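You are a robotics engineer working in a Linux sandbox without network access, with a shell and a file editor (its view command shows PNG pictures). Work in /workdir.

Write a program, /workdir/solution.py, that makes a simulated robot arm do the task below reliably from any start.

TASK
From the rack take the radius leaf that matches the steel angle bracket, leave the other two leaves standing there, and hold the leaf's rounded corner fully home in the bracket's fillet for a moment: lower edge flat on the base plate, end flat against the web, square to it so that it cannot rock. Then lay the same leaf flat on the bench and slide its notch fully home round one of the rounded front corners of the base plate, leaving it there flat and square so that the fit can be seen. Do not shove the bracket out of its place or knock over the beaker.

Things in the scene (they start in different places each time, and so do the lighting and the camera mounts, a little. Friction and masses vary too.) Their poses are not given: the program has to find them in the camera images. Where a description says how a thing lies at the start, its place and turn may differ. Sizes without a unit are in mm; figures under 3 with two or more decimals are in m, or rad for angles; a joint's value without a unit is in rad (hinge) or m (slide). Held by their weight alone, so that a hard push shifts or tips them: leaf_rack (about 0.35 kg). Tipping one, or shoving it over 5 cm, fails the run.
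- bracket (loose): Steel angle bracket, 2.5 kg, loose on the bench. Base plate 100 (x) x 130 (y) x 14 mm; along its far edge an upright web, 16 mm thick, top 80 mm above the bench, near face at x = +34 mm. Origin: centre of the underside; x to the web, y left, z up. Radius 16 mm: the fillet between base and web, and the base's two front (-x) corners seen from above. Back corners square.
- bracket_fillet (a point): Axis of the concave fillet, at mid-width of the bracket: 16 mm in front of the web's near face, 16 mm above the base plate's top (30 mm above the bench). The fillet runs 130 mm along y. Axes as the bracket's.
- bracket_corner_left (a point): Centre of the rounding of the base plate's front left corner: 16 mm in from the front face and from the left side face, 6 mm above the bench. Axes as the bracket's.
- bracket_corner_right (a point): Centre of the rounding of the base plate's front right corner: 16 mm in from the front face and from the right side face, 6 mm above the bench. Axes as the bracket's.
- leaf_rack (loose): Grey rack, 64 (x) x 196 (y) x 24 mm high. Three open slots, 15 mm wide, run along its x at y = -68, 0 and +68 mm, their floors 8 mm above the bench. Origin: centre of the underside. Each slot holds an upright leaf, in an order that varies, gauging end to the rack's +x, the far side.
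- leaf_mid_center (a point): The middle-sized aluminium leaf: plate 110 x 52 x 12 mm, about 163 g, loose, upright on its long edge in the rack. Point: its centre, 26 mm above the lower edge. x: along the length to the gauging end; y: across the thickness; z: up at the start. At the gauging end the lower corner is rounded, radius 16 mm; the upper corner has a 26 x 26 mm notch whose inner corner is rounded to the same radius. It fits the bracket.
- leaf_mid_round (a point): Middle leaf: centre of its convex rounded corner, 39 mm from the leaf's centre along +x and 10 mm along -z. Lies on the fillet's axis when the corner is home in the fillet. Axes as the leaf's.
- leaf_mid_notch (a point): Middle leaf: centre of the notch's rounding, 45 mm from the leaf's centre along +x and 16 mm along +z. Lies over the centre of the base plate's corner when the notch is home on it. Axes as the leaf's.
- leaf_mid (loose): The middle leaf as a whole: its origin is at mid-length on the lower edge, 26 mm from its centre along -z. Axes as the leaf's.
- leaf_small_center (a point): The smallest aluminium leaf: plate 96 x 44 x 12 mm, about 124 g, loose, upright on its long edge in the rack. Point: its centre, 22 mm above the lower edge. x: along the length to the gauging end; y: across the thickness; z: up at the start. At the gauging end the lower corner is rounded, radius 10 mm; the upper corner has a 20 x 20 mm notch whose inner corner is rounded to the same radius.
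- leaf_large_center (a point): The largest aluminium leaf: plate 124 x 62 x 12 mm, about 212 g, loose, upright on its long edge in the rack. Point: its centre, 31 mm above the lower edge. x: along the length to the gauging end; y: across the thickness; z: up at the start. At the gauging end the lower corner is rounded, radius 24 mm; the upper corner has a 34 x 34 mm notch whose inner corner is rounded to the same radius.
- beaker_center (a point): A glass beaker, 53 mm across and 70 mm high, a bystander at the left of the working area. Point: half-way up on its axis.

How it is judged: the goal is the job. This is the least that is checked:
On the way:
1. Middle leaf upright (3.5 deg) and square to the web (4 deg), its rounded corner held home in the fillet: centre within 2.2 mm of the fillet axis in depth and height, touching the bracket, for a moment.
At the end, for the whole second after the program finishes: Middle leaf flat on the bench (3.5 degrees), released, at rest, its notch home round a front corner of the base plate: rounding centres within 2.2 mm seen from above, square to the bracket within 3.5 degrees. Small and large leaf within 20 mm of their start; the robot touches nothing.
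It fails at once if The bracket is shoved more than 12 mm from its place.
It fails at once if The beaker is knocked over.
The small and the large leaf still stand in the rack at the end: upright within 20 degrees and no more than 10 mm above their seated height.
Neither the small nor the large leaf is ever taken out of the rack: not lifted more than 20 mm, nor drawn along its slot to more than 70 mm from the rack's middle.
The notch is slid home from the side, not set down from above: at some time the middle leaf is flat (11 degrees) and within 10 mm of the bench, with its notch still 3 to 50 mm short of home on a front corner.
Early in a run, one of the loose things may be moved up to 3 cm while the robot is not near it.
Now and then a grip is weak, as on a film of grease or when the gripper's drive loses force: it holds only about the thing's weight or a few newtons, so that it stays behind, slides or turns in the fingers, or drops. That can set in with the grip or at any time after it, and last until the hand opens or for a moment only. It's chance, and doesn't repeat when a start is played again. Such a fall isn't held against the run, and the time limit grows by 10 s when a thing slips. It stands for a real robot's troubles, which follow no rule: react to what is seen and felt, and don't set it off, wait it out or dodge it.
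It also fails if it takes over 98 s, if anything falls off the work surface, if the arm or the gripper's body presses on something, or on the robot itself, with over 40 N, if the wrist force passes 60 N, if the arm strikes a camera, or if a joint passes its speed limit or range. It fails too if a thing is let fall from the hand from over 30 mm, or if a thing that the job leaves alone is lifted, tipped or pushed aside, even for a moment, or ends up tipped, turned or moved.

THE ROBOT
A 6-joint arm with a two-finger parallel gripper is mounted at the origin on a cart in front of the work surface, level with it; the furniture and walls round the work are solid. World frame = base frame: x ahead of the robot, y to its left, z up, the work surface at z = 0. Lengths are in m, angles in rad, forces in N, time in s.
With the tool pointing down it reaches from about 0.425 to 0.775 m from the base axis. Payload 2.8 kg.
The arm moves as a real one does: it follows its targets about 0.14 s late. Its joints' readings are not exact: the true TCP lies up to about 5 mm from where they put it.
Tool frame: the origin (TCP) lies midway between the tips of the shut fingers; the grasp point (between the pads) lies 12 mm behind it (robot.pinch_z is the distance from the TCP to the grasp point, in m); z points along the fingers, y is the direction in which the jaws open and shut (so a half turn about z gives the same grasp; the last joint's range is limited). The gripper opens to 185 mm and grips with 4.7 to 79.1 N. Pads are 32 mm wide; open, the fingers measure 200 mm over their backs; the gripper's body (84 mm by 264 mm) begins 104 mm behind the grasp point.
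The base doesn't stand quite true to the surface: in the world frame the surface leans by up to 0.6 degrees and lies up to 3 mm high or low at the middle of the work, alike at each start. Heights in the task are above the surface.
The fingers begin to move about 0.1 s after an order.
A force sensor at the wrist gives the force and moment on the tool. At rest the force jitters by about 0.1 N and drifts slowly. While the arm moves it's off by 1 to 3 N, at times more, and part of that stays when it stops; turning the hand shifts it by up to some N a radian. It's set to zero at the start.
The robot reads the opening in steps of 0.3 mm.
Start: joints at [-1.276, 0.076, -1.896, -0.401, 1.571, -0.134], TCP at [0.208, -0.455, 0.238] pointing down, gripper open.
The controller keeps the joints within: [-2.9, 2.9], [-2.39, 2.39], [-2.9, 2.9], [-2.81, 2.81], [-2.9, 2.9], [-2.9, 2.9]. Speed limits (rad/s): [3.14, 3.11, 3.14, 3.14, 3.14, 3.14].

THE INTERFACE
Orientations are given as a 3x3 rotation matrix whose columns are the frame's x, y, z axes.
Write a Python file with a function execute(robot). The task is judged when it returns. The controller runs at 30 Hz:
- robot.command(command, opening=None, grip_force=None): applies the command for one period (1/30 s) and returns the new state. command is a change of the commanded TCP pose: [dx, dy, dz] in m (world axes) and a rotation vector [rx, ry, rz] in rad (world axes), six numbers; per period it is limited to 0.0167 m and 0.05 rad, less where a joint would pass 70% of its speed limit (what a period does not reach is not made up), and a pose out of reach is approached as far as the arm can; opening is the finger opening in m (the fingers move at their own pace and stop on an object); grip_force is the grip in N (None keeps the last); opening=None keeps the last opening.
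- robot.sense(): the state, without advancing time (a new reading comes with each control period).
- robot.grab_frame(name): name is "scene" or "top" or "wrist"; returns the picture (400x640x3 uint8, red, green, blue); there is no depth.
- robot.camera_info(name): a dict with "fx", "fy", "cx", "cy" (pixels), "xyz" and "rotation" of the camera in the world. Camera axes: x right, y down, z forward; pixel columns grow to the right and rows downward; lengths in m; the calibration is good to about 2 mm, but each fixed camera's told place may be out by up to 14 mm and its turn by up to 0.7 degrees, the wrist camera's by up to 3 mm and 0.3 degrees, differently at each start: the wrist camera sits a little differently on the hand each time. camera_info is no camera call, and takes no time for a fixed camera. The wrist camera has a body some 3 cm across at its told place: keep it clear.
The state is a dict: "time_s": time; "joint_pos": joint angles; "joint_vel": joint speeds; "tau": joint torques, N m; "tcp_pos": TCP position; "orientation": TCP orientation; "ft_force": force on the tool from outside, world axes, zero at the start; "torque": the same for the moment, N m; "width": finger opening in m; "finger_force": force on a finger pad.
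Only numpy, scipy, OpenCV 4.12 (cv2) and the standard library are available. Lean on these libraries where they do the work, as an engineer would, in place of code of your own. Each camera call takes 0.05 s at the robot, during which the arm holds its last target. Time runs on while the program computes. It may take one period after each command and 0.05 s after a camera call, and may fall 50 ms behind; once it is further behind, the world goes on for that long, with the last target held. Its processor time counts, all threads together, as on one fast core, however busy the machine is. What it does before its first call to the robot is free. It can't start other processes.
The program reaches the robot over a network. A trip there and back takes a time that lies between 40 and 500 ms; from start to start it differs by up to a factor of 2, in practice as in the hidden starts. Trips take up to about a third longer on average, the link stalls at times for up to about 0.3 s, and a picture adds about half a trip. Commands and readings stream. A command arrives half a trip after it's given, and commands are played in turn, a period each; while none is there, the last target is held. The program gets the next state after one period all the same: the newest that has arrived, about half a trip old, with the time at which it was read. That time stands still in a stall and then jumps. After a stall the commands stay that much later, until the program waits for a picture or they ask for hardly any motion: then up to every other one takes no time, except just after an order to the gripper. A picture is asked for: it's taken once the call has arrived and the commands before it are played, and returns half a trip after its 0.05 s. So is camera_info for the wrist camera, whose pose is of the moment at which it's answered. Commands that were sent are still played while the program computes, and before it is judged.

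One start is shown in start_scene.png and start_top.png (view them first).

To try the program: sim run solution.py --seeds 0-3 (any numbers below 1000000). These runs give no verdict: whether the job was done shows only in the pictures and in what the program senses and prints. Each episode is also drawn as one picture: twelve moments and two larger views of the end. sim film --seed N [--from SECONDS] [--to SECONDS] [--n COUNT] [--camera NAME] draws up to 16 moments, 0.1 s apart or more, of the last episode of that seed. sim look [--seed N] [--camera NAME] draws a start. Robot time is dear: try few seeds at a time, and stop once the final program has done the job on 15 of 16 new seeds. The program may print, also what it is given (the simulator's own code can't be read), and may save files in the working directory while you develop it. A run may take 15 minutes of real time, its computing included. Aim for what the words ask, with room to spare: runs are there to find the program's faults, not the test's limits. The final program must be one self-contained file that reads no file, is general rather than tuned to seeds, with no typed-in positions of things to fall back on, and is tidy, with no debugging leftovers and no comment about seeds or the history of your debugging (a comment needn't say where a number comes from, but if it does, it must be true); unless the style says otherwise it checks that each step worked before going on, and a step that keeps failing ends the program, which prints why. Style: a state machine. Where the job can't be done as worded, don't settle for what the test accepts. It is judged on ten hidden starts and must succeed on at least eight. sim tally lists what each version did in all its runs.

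View /workdir/start_scene.png

View /workdir/start_top.png

```bash
cd /workdir; ls -la; sim --help; sim run --help; sim look --help; sim film --help; nproc; python3 -c "import scipy,cv2,numpy;print(scipy.__version__,cv2.__version__,numpy.__version__)"
```

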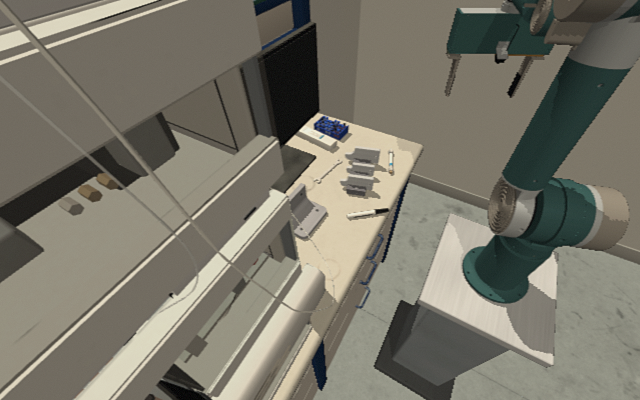

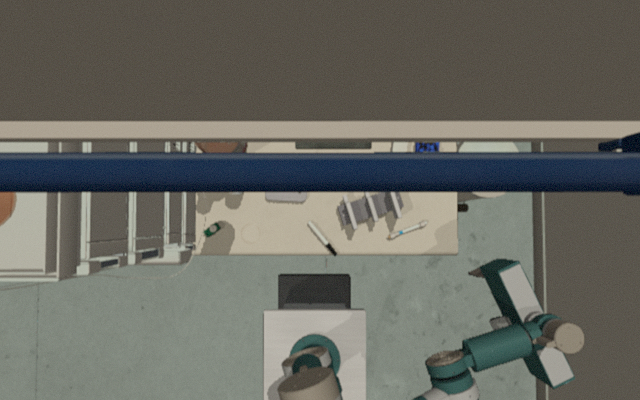

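```text
total 780
drwxr-xr-x  3 agent agent   4096 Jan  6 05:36 .
drwxr-xr-x 23 root  root    4096 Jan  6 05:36 ..
drwxr-xr-x  2 agent agent   4096 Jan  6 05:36 pics
-rw-r--r--  1 agent agent 370342 Jan  1  1970 start_scene.png
-rw-r--r--  1 agent agent 411698 Jan  1  1970 start_top.png
usage: sim [-h] {run,look,film,tally} ...

positional arguments:
  {run,look,film,tally}

options:
  -h, --help            show this help message and exit
usage: sim run [-h] [--seeds SEEDS] [--film] program

positional arguments:
  program

options:
  -h, --help     show this help message and exit
  --seeds SEEDS
  --film
usage: sim look [-h] [--seed SEED] [--camera CAMERA]

options:
  -h, --help       show this help message and exit
  --seed SEED
  --camera CAMERA
usage: sim film [-h] [--seed SEED] [--from START] [--to STOP] [--n N]
                [--camera CAMERA]

options:
  -h, --help       show this help message and exit
  --seed SEED
  --from START
  --to STOP
  --n N
  --camera CAMERA
4
1.16.1 4.12.0 2.3.5
```

```bash
cd /workdir; for s in 0 1 2 3; do for c in scene top wrist; do sim look --seed $s --camera $c; done; done; ls pics; sim tally
```

```text
picture: /workdir/pics/look_1.png
picture: /workdir/pics/look_2.png
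picture: /workdir/pics/look_3.png
picture: /workdir/pics/look_4.png
picture: /workdir/pics/look_5.png
picture: /workdir/pics/look_6.png
picture: /workdir/pics/look_7.png
picture: /workdir/pics/look_8.png
picture: /workdir/pics/look_9.png
picture: /workdir/pics/look_10.png
picture: /workdir/pics/look_11.png
picture: /workdir/pics/look_12.png
look_1.png
look_10.png
look_11.png
look_12.png
look_2.png
look_3.png
look_4.png
look_5.png
look_6.png
look_7.png
look_8.png
look_9.png
no runs yet
```

```bash
cd /workdir; python3 -c "
import cv2,numpy as np
im=[cv2.imread(f'pics/look_{i}.png') for i in range(1,13)]
print([i.shape for i in im])
cv2.imwrite('m.png',np.vstack([np.hstack(im[3*k:3*k+3]) for k in range(4)]))"
```

View /workdir/m.png

```text
[(400, 640, 3), (400, 640, 3), (400, 640, 3), (400, 640, 3), (400, 640, 3), (400, 640, 3), (400, 640, 3), (400, 640, 3), (400, 640, 3), (400, 640, 3), (400, 640, 3), (400, 640, 3)]
```

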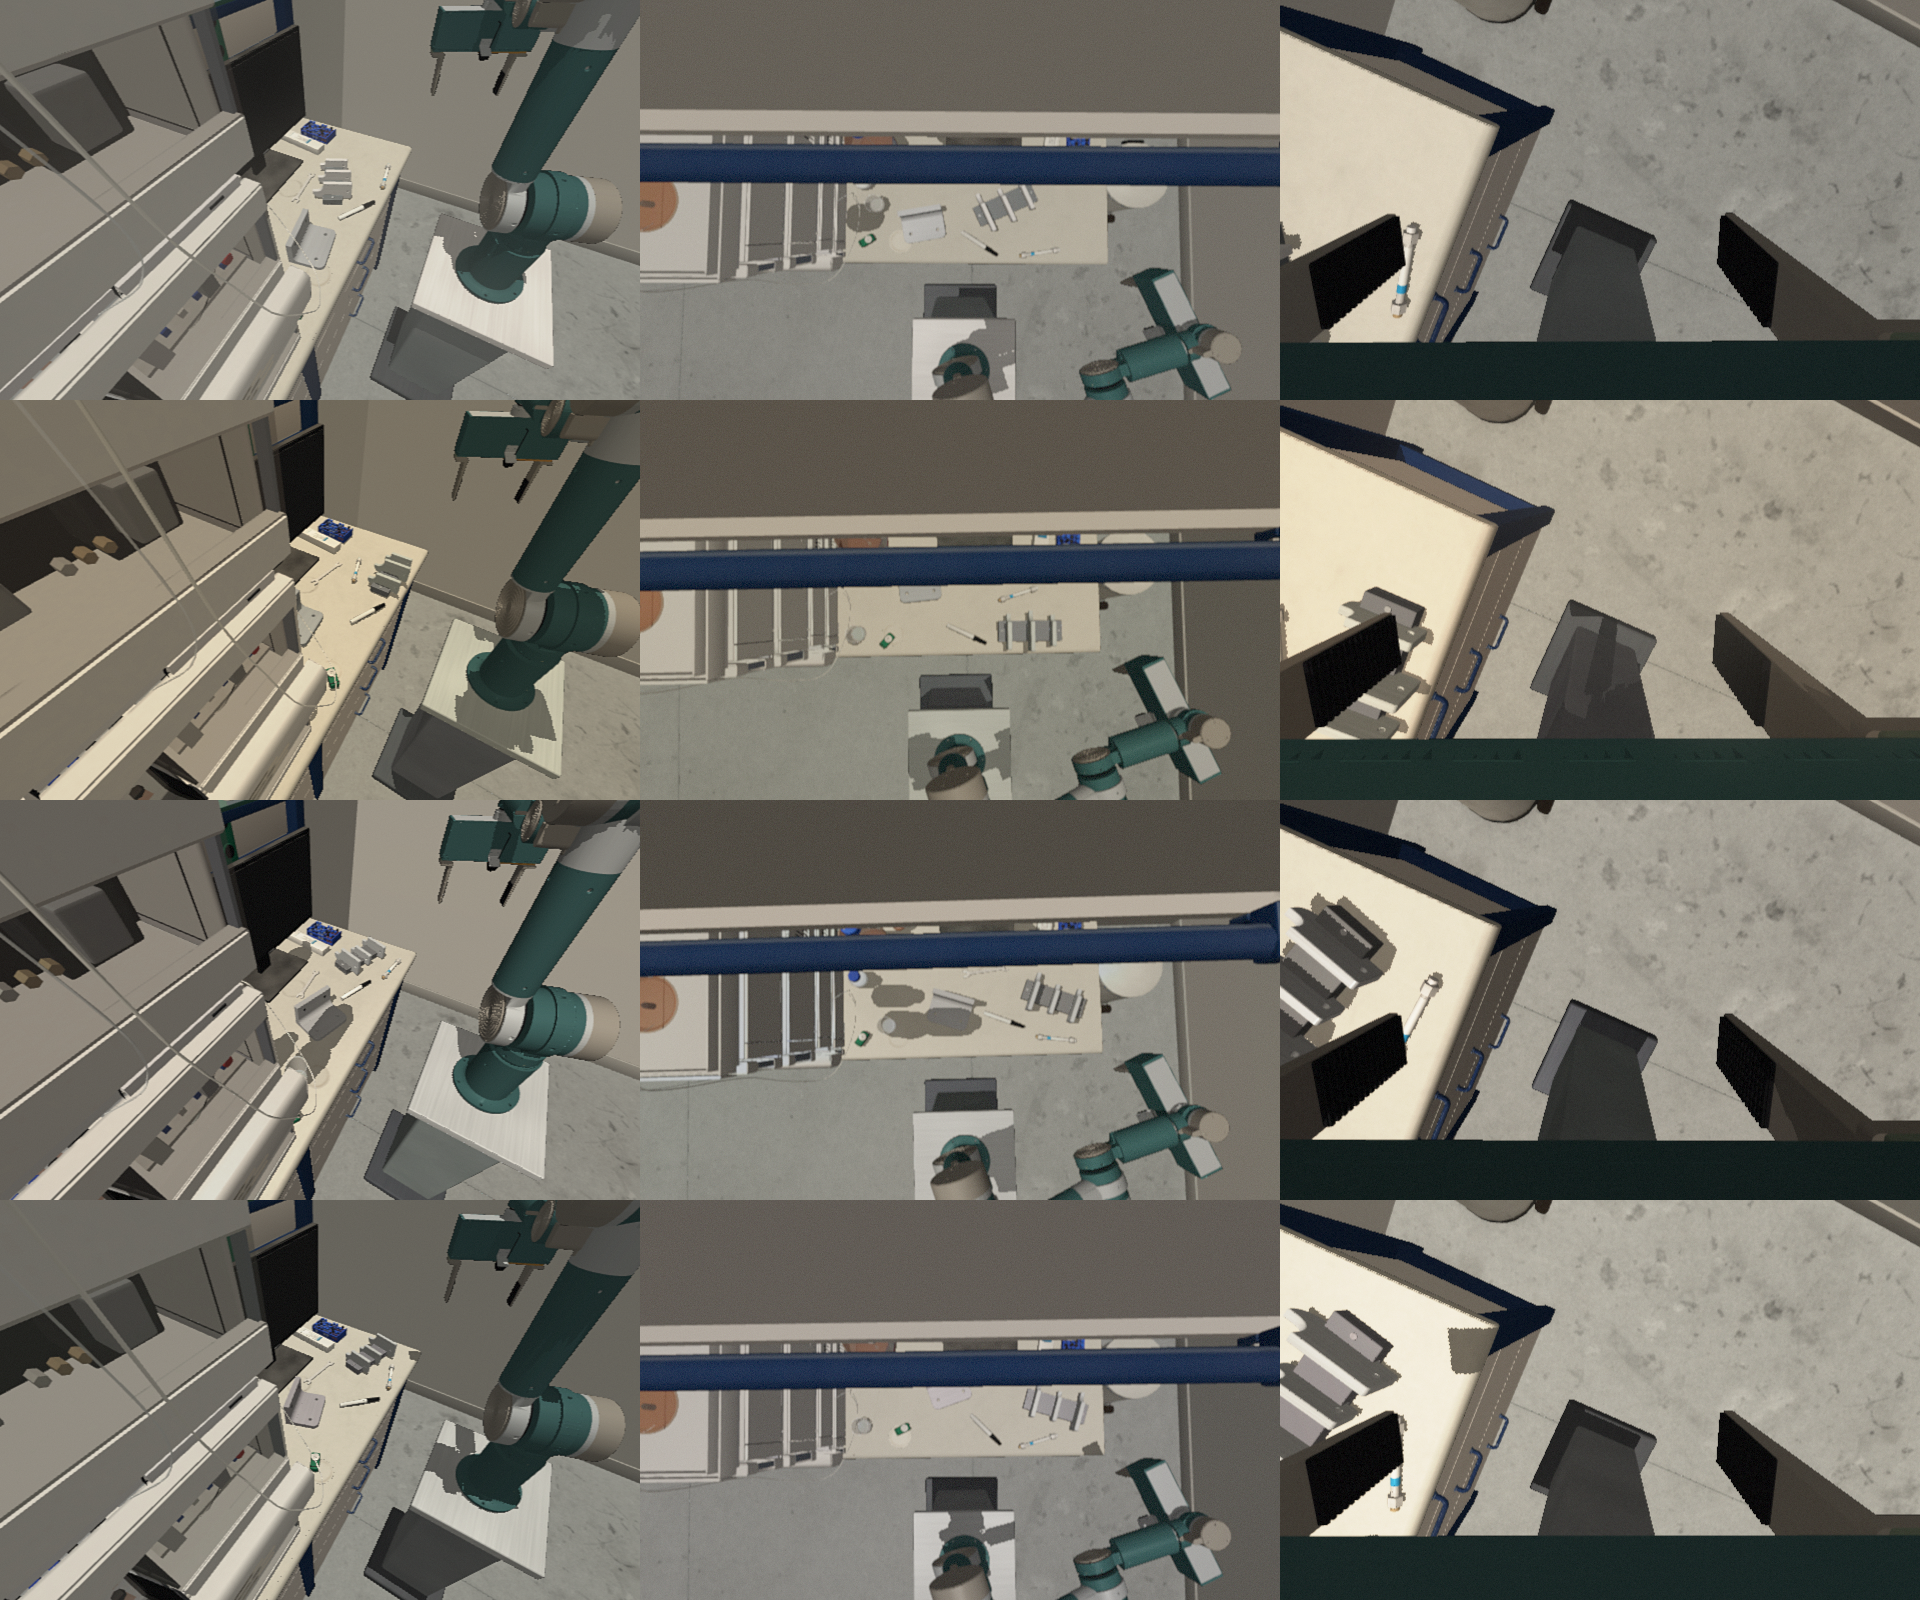

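```bash
cd /workdir; mkdir -p d; cat > ex0.py <<'E'
import numpy as np, cv2
def execute(robot):
    np.set_printoptions(precision=4,suppress=True)
    print(robot.sense(), robot.pinch_z, [a for a in dir(robot) if not a.startswith('_')])
    for c in ('scene','top','wrist'):
        print(c, robot.camera_info(c), robot.sense()['time_s'])
    s=robot.sense(); ci=robot.camera_info('wrist')
    R=np.array(s['orientation']);p=np.array(s['tcp_pos'])
    print(R.T@(np.array(ci['xyz'])-p), R.T@np.array(ci['rotation']))
E
sim run ex0.py --seeds 0; for s in 4 5 6 7 8 9 10 11 12 13 14 15; do sim look --seed $s --camera top; done
python3 -c "
import cv2,numpy as np
im=[cv2.resize(cv2.imread(f'pics/look_{i}.png')[120:280,170:490],None,fx=2,fy=2,interpolation=cv2.INTER_CUBIC) for i in range(13,25)]
cv2.imwrite('m.png',np.vstack([np.hstack(im[3*k:3*k+3]) for k in range(4)]))"
```

View /workdir/m.png

```text
seed 0: ran (1.77 s)
  peaks (forces smoothed over 0.04 s; joint_speed as a share of its limit): {'wrist_N': 0.15, 'joint_speed': 0.0}
  printed:
    {'time_s': 0.0, 'joint_pos': array([-1.276 ,  0.0767, -1.8964, -0.4005,  1.5708, -0.134 ]), 'joint_vel': array([ 0.0006, -0.0003, -0.001 , -0.0002, -0.0006,  0.    ]), 'tau': array([ -0.1701, -27.4484,  23.7551,  -5.4337,  -0.02  ,   0.0159]), 'tcp_pos': array([ 0.2078, -0.4543,  0.2377]), 'orientation': array([[ 0.4158, -0.9095, -0.0005],
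           [-0.9095, -0.4158,  0.0018],
           [-0.0019, -0.0003, -1.    ]]), 'ft_force': array([0., 0., 0.]), 'torque': array([-0.    , -0.0007,  0.0004]), 'finger_force': 0.0, 'width': 0.184482} 0.0115 ['PlanningError', 'camera_info', 'command', 'grab_frame', 'pinch_z', 'sense']
    scene {'fx': 279.9840692864841, 'fy': 279.9840692864841, 'cx': 324.99950886166823, 'cy': 199.4783600731083, 'xyz': array([0.1913, 0.4876, 0.6783]), 'rotation': array([[-0.8897, -0.3239,  0.3218],
           [-0.4559,  0.6694, -0.5866],
           [-0.0254, -0.6686, -0.7432]])} 0.0
    top {'fx': 436.2437599747092, 'fy': 436.2437599747092, 'cx': 314.4637480373677, 'cy': 207.03295135876164, 'xyz': array([0.4104, 0.0257, 1.3738]), 'rotation': array([[-0.003 , -0.9977,  0.068 ],
           [-1.    ,  0.0033,  0.0042],
           [-0.0045, -0.068 , -0.9977]])} 0.0
    wrist {'fx': 377.33205274383374, 'fy': 377.33205274383374, 'cx': 320.29861451855686, 'cy': 191.93537994055853, 'xyz': array([ 0.2188, -0.5357,  0.4476]), 'rotation': array([[-0.9095, -0.4039, -0.0986],
           [-0.4158,  0.8835,  0.2155],
           [ 0.0001,  0.237 , -0.9715]])} 0.125
    [ 0.0782  0.0237 -0.21  ] [[ 0.     -0.972  -0.2352]
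     [ 1.     -0.0001  0.0003]
     [-0.0003 -0.2352  0.972 ]]
1 run
picture: /workdir/pics/look_13.png
picture: /workdir/pics/look_14.png
picture: /workdir/pics/look_15.png
picture: /workdir/pics/look_16.png
picture: /workdir/pics/look_17.png
picture: /workdir/pics/look_18.png
picture: /workdir/pics/look_19.png
picture: /workdir/pics/look_20.png
picture: /workdir/pics/look_21.png
picture: /workdir/pics/look_22.png
picture: /workdir/pics/look_23.png
picture: /workdir/pics/look_24.png
```

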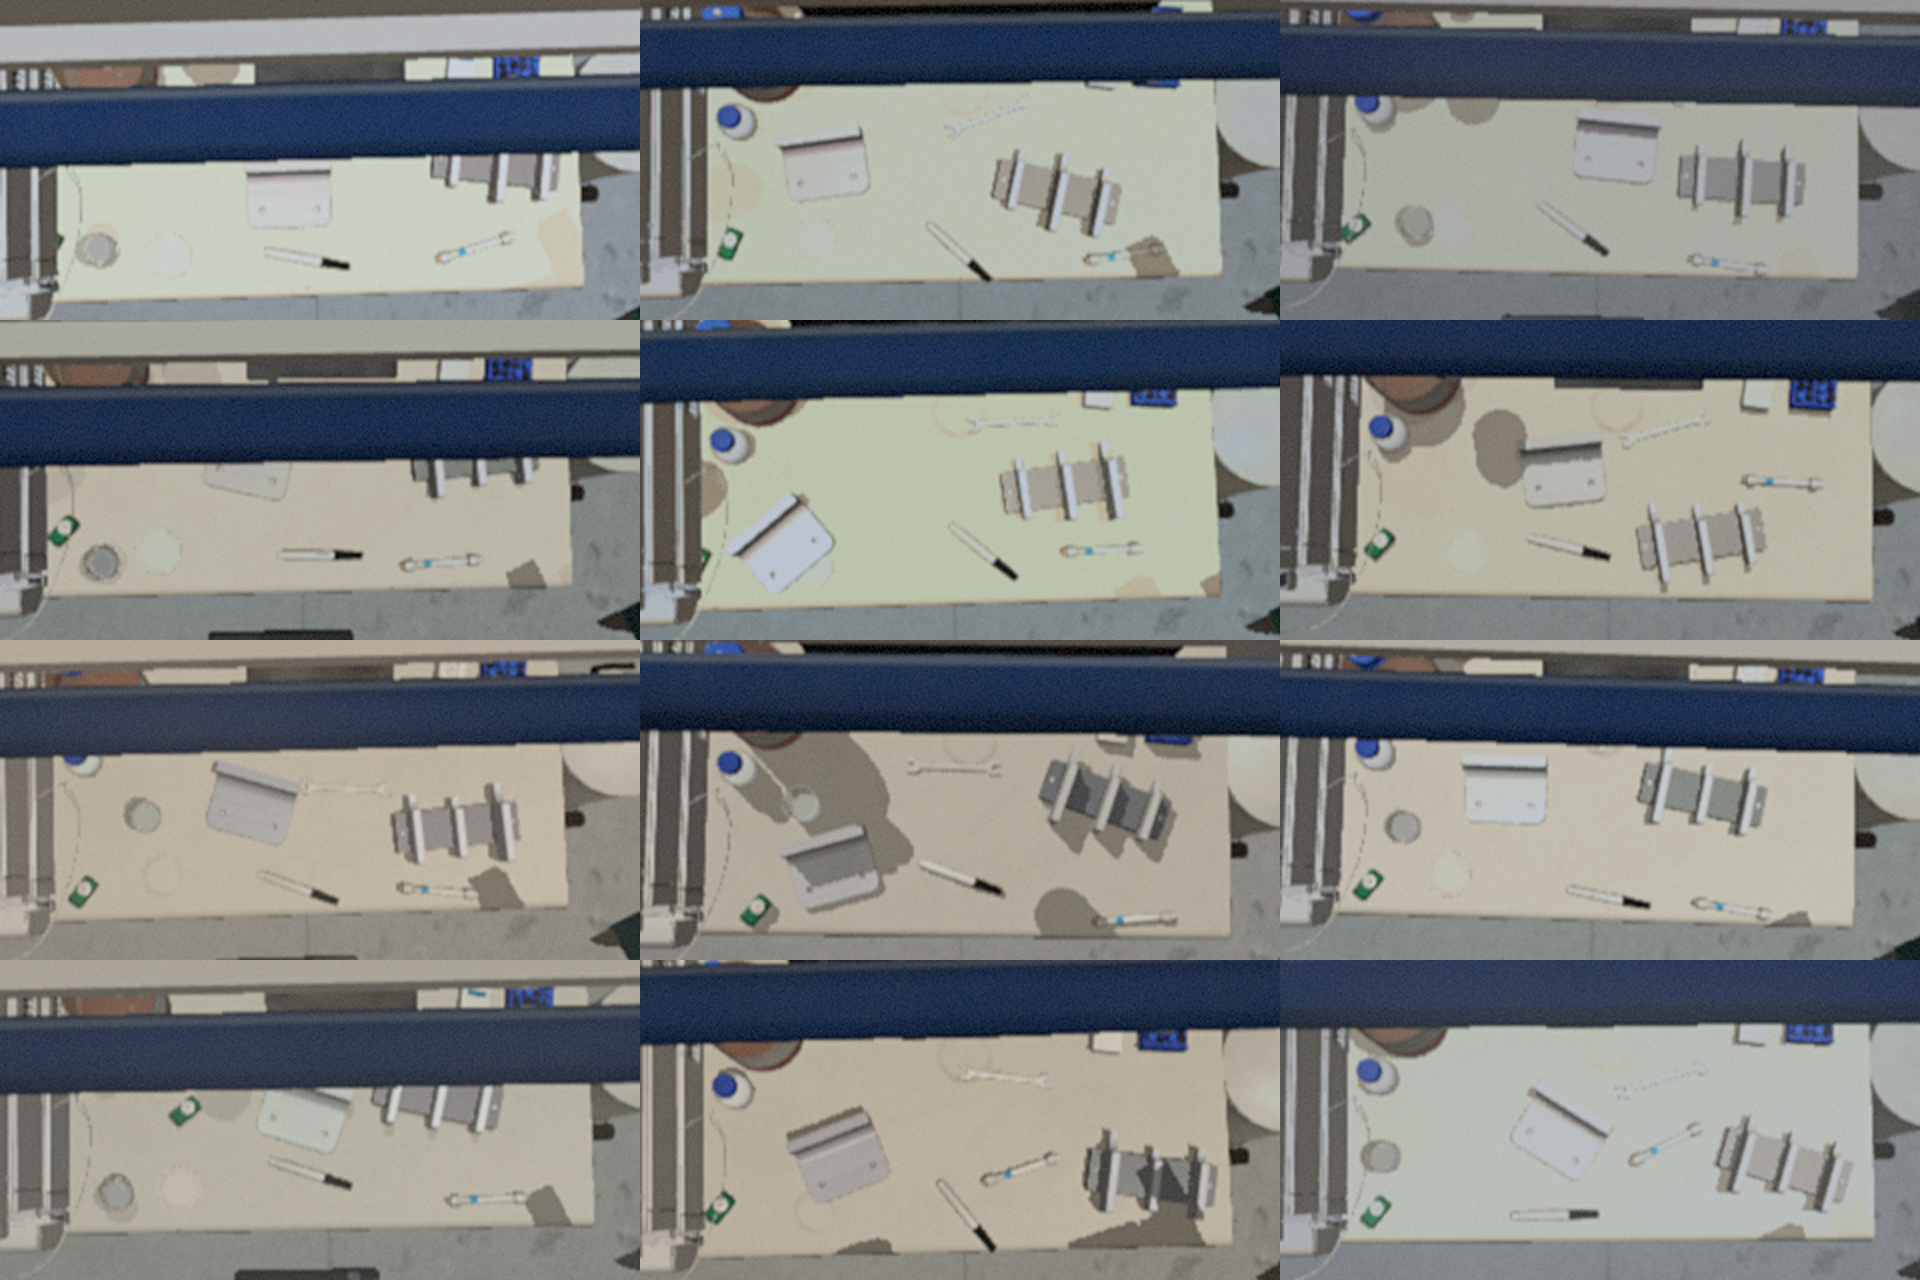

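```bash
cd /workdir; cat > ex1.py <<'E'
import numpy as np, cv2, pickle, time
from scipy.spatial.transform import Rotation as Ro
def down(yaw): 
    c,s=np.cos(yaw),np.sin(yaw); return np.array([[c,s,0],[s,-c,0],[0,0,-1.]])
def execute(robot):
    np.set_printoptions(precision=4,suppress=True,linewidth=150)
    s=robot.sense(); P=[np.array(s['tcp_pos']),np.array(s['orientation'])]
    out=[];log=[]
    def move(p,R,v=0.35,op=None):
        d=np.array(p)-P[0]; r=Ro.from_matrix(R@P[1].T).as_rotvec()
        n=int(max(np.linalg.norm(d)/v,np.linalg.norm(r)/1.1)*1.5*30)+3
        u=np.linspace(0,1,n+1);u=np.diff(3*u*u-2*u**3)
        for k in u: log.append(robot.command(np.r_[d*k,r*k],opening=op))
        P[0]=np.array(p);P[1]=R
    def shot(cams=('wrist',)):
        for i in range(12): log.append(robot.command(np.zeros(6)))
        for c in cams:
            im=robot.grab_frame(c);ci=robot.camera_info(c);s=robot.sense()
            out.append((c,im,ci,s));print(c,s['time_s'],s['tcp_pos']-P[0],Ro.from_matrix(s['orientation']@P[1].T).as_rotvec(),s['joint_pos'],s['ft_force'],s['width'])
    for c in ('top','scene'): out.append((c,robot.grab_frame(c),robot.camera_info(c),robot.sense()))
    move([.45,-.22,.25],down(0),op=0.0);shot()
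    move([.47,-.04,.25],down(0));shot()
    move([.47,.14,.25],down(0));shot()
    move([.52,.1,.14],down(0),op=0.05);shot()
    move([.52,-.22,.14],down(0));shot()
    tag=int(abs(out[0][2]['xyz'][0])*1e6)
    pickle.dump((out,log),open(f'd/ex1_{tag}.pkl','wb'));print(tag)
E
sim run ex1.py --seeds 8,11 || sim run ex1.py --seeds 8; ls d
```

```text
seed 8: ran (12.76 s)
  peaks (forces smoothed over 0.04 s; joint_speed as a share of its limit): {'wrist_N': 2.09, 'joint_speed': 0.28}
  printed:
    wrist 3.3417 [ 0.0001 -0.0006  0.0008] [-0.0004 -0.0019 -0.0002] [-0.5898  0.0653 -1.8613 -0.3576  1.5716 -0.5896] [ 5.3932 -0.093  -0.1101] 0.000554
    wrist 5.225 [ 0.0001 -0.0006  0.0007] [ 0.0004 -0.0018 -0.0005] [-0.2287 -0.0153 -1.9449 -0.3605  1.5716 -0.2281] [5.4461 0.1475 0.1606] 0.000554
    wrist 7.075 [ 0.0004 -0.0007  0.0009] [-0.0001 -0.0026 -0.0006] [ 0.1515  0.0358 -1.8931 -0.3607  1.5703  0.1521] [ 5.4558  0.0682 -0.1727] 0.000554
    wrist 8.7583 [ 0.0003 -0.0005  0.0013] [-0.0003 -0.0029 -0.0001] [ 0.0628  0.3077 -2.0177 -0.7575  1.5703  0.0629] [5.3122 0.2498 0.0409] 0.050137
    wrist 11.3417 [ 0.0002 -0.0002  0.0008] [-0.0004 -0.0019  0.0007] [-0.5192  0.387  -1.8922 -0.7103  1.5714 -0.5199] [ 5.4554  0.1065 -0.0834] 0.050137
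    379673
seed 11: ran (13.12 s)
  peaks (forces smoothed over 0.04 s; joint_speed as a share of its limit): {'wrist_N': 2.33, 'joint_speed': 0.27}
  printed:
    wrist 3.4583 [ 0.0001 -0.0005  0.0008] [-0.0004 -0.0018 -0.    ] [-0.5897  0.0654 -1.8613 -0.3576  1.5715 -0.5896] [1.8153 0.6882 0.103 ] 0.000554
    wrist 5.425 [ 0.0001 -0.0005  0.0006] [ 0.001  -0.0015 -0.0007] [-0.2288 -0.015  -1.9449 -0.3604  1.5722 -0.2281] [1.6523 0.4459 0.163 ] 0.000554
    wrist 7.3833 [ 0.0005 -0.0008  0.001 ] [-0.0002 -0.0029 -0.0006] [ 0.1515  0.0359 -1.893  -0.361   1.5701  0.1522] [1.6165 0.7409 0.048 ] 0.000554
    wrist 9.125 [ 0.0003 -0.0005  0.0013] [-0.0005 -0.0029 -0.0001] [ 0.0628  0.3077 -2.0177 -0.7574  1.5701  0.0629] [1.531  0.4243 0.1464] 0.050137
    wrist 11.7 [ 0.0002 -0.0001  0.0008] [-0.0003 -0.0019  0.0007] [-0.5192  0.387  -1.8922 -0.7102  1.5715 -0.5199] [1.847  0.5809 0.0222] 0.050137
    377717
seed 8 drawn, picture: /workdir/pics/film_3_8.png
seed 11 drawn, picture: /workdir/pics/film_3_11.png
2 run
ex1_377717.pkl
ex1_379673.pkl
```

```bash
cd /workdir; python3 -c "
import cv2,numpy as np,pickle
rows=[]
for t in ('379673','377717'):
    o,l=pickle.load(open(f'd/ex1_{t}.pkl','rb'))
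    im=[x[1][...,::-1] for x in o[1:]]
    rows+=[np.hstack(im[:3]),np.hstack(im[3:])]
    print(o[2][2])
cv2.imwrite('m.png',np.vstack(rows))"
```

View /workdir/m.png

View /workdir/pics/film_3_8.png

```text
{'fx': 377.33205274383374, 'fy': 377.33205274383374, 'cx': 320.29861451855686, 'cy': 191.93537994055853, 'xyz': array([ 0.52789087, -0.24423206,  0.46096062]), 'rotation': array([[-1.69250514e-04, -9.72400606e-01, -2.33317451e-01],
       [-9.99999747e-01,  3.25616005e-04, -6.31666117e-04],
       [ 6.90204411e-04,  2.33317286e-01, -9.72400415e-01]])}
{'fx': 377.33205274383374, 'fy': 377.33205274383374, 'cx': 320.29861451855686, 'cy': 191.93537994055853, 'xyz': array([ 0.52794056, -0.24414506,  0.4609369 ]), 'rotation': array([[ 1.63432153e-06, -9.72379853e-01, -2.33403987e-01],
       [-9.99999729e-01,  1.70116560e-04, -7.15721438e-04],
       [ 7.35658990e-04,  2.33403925e-01, -9.72379590e-01]])}
```

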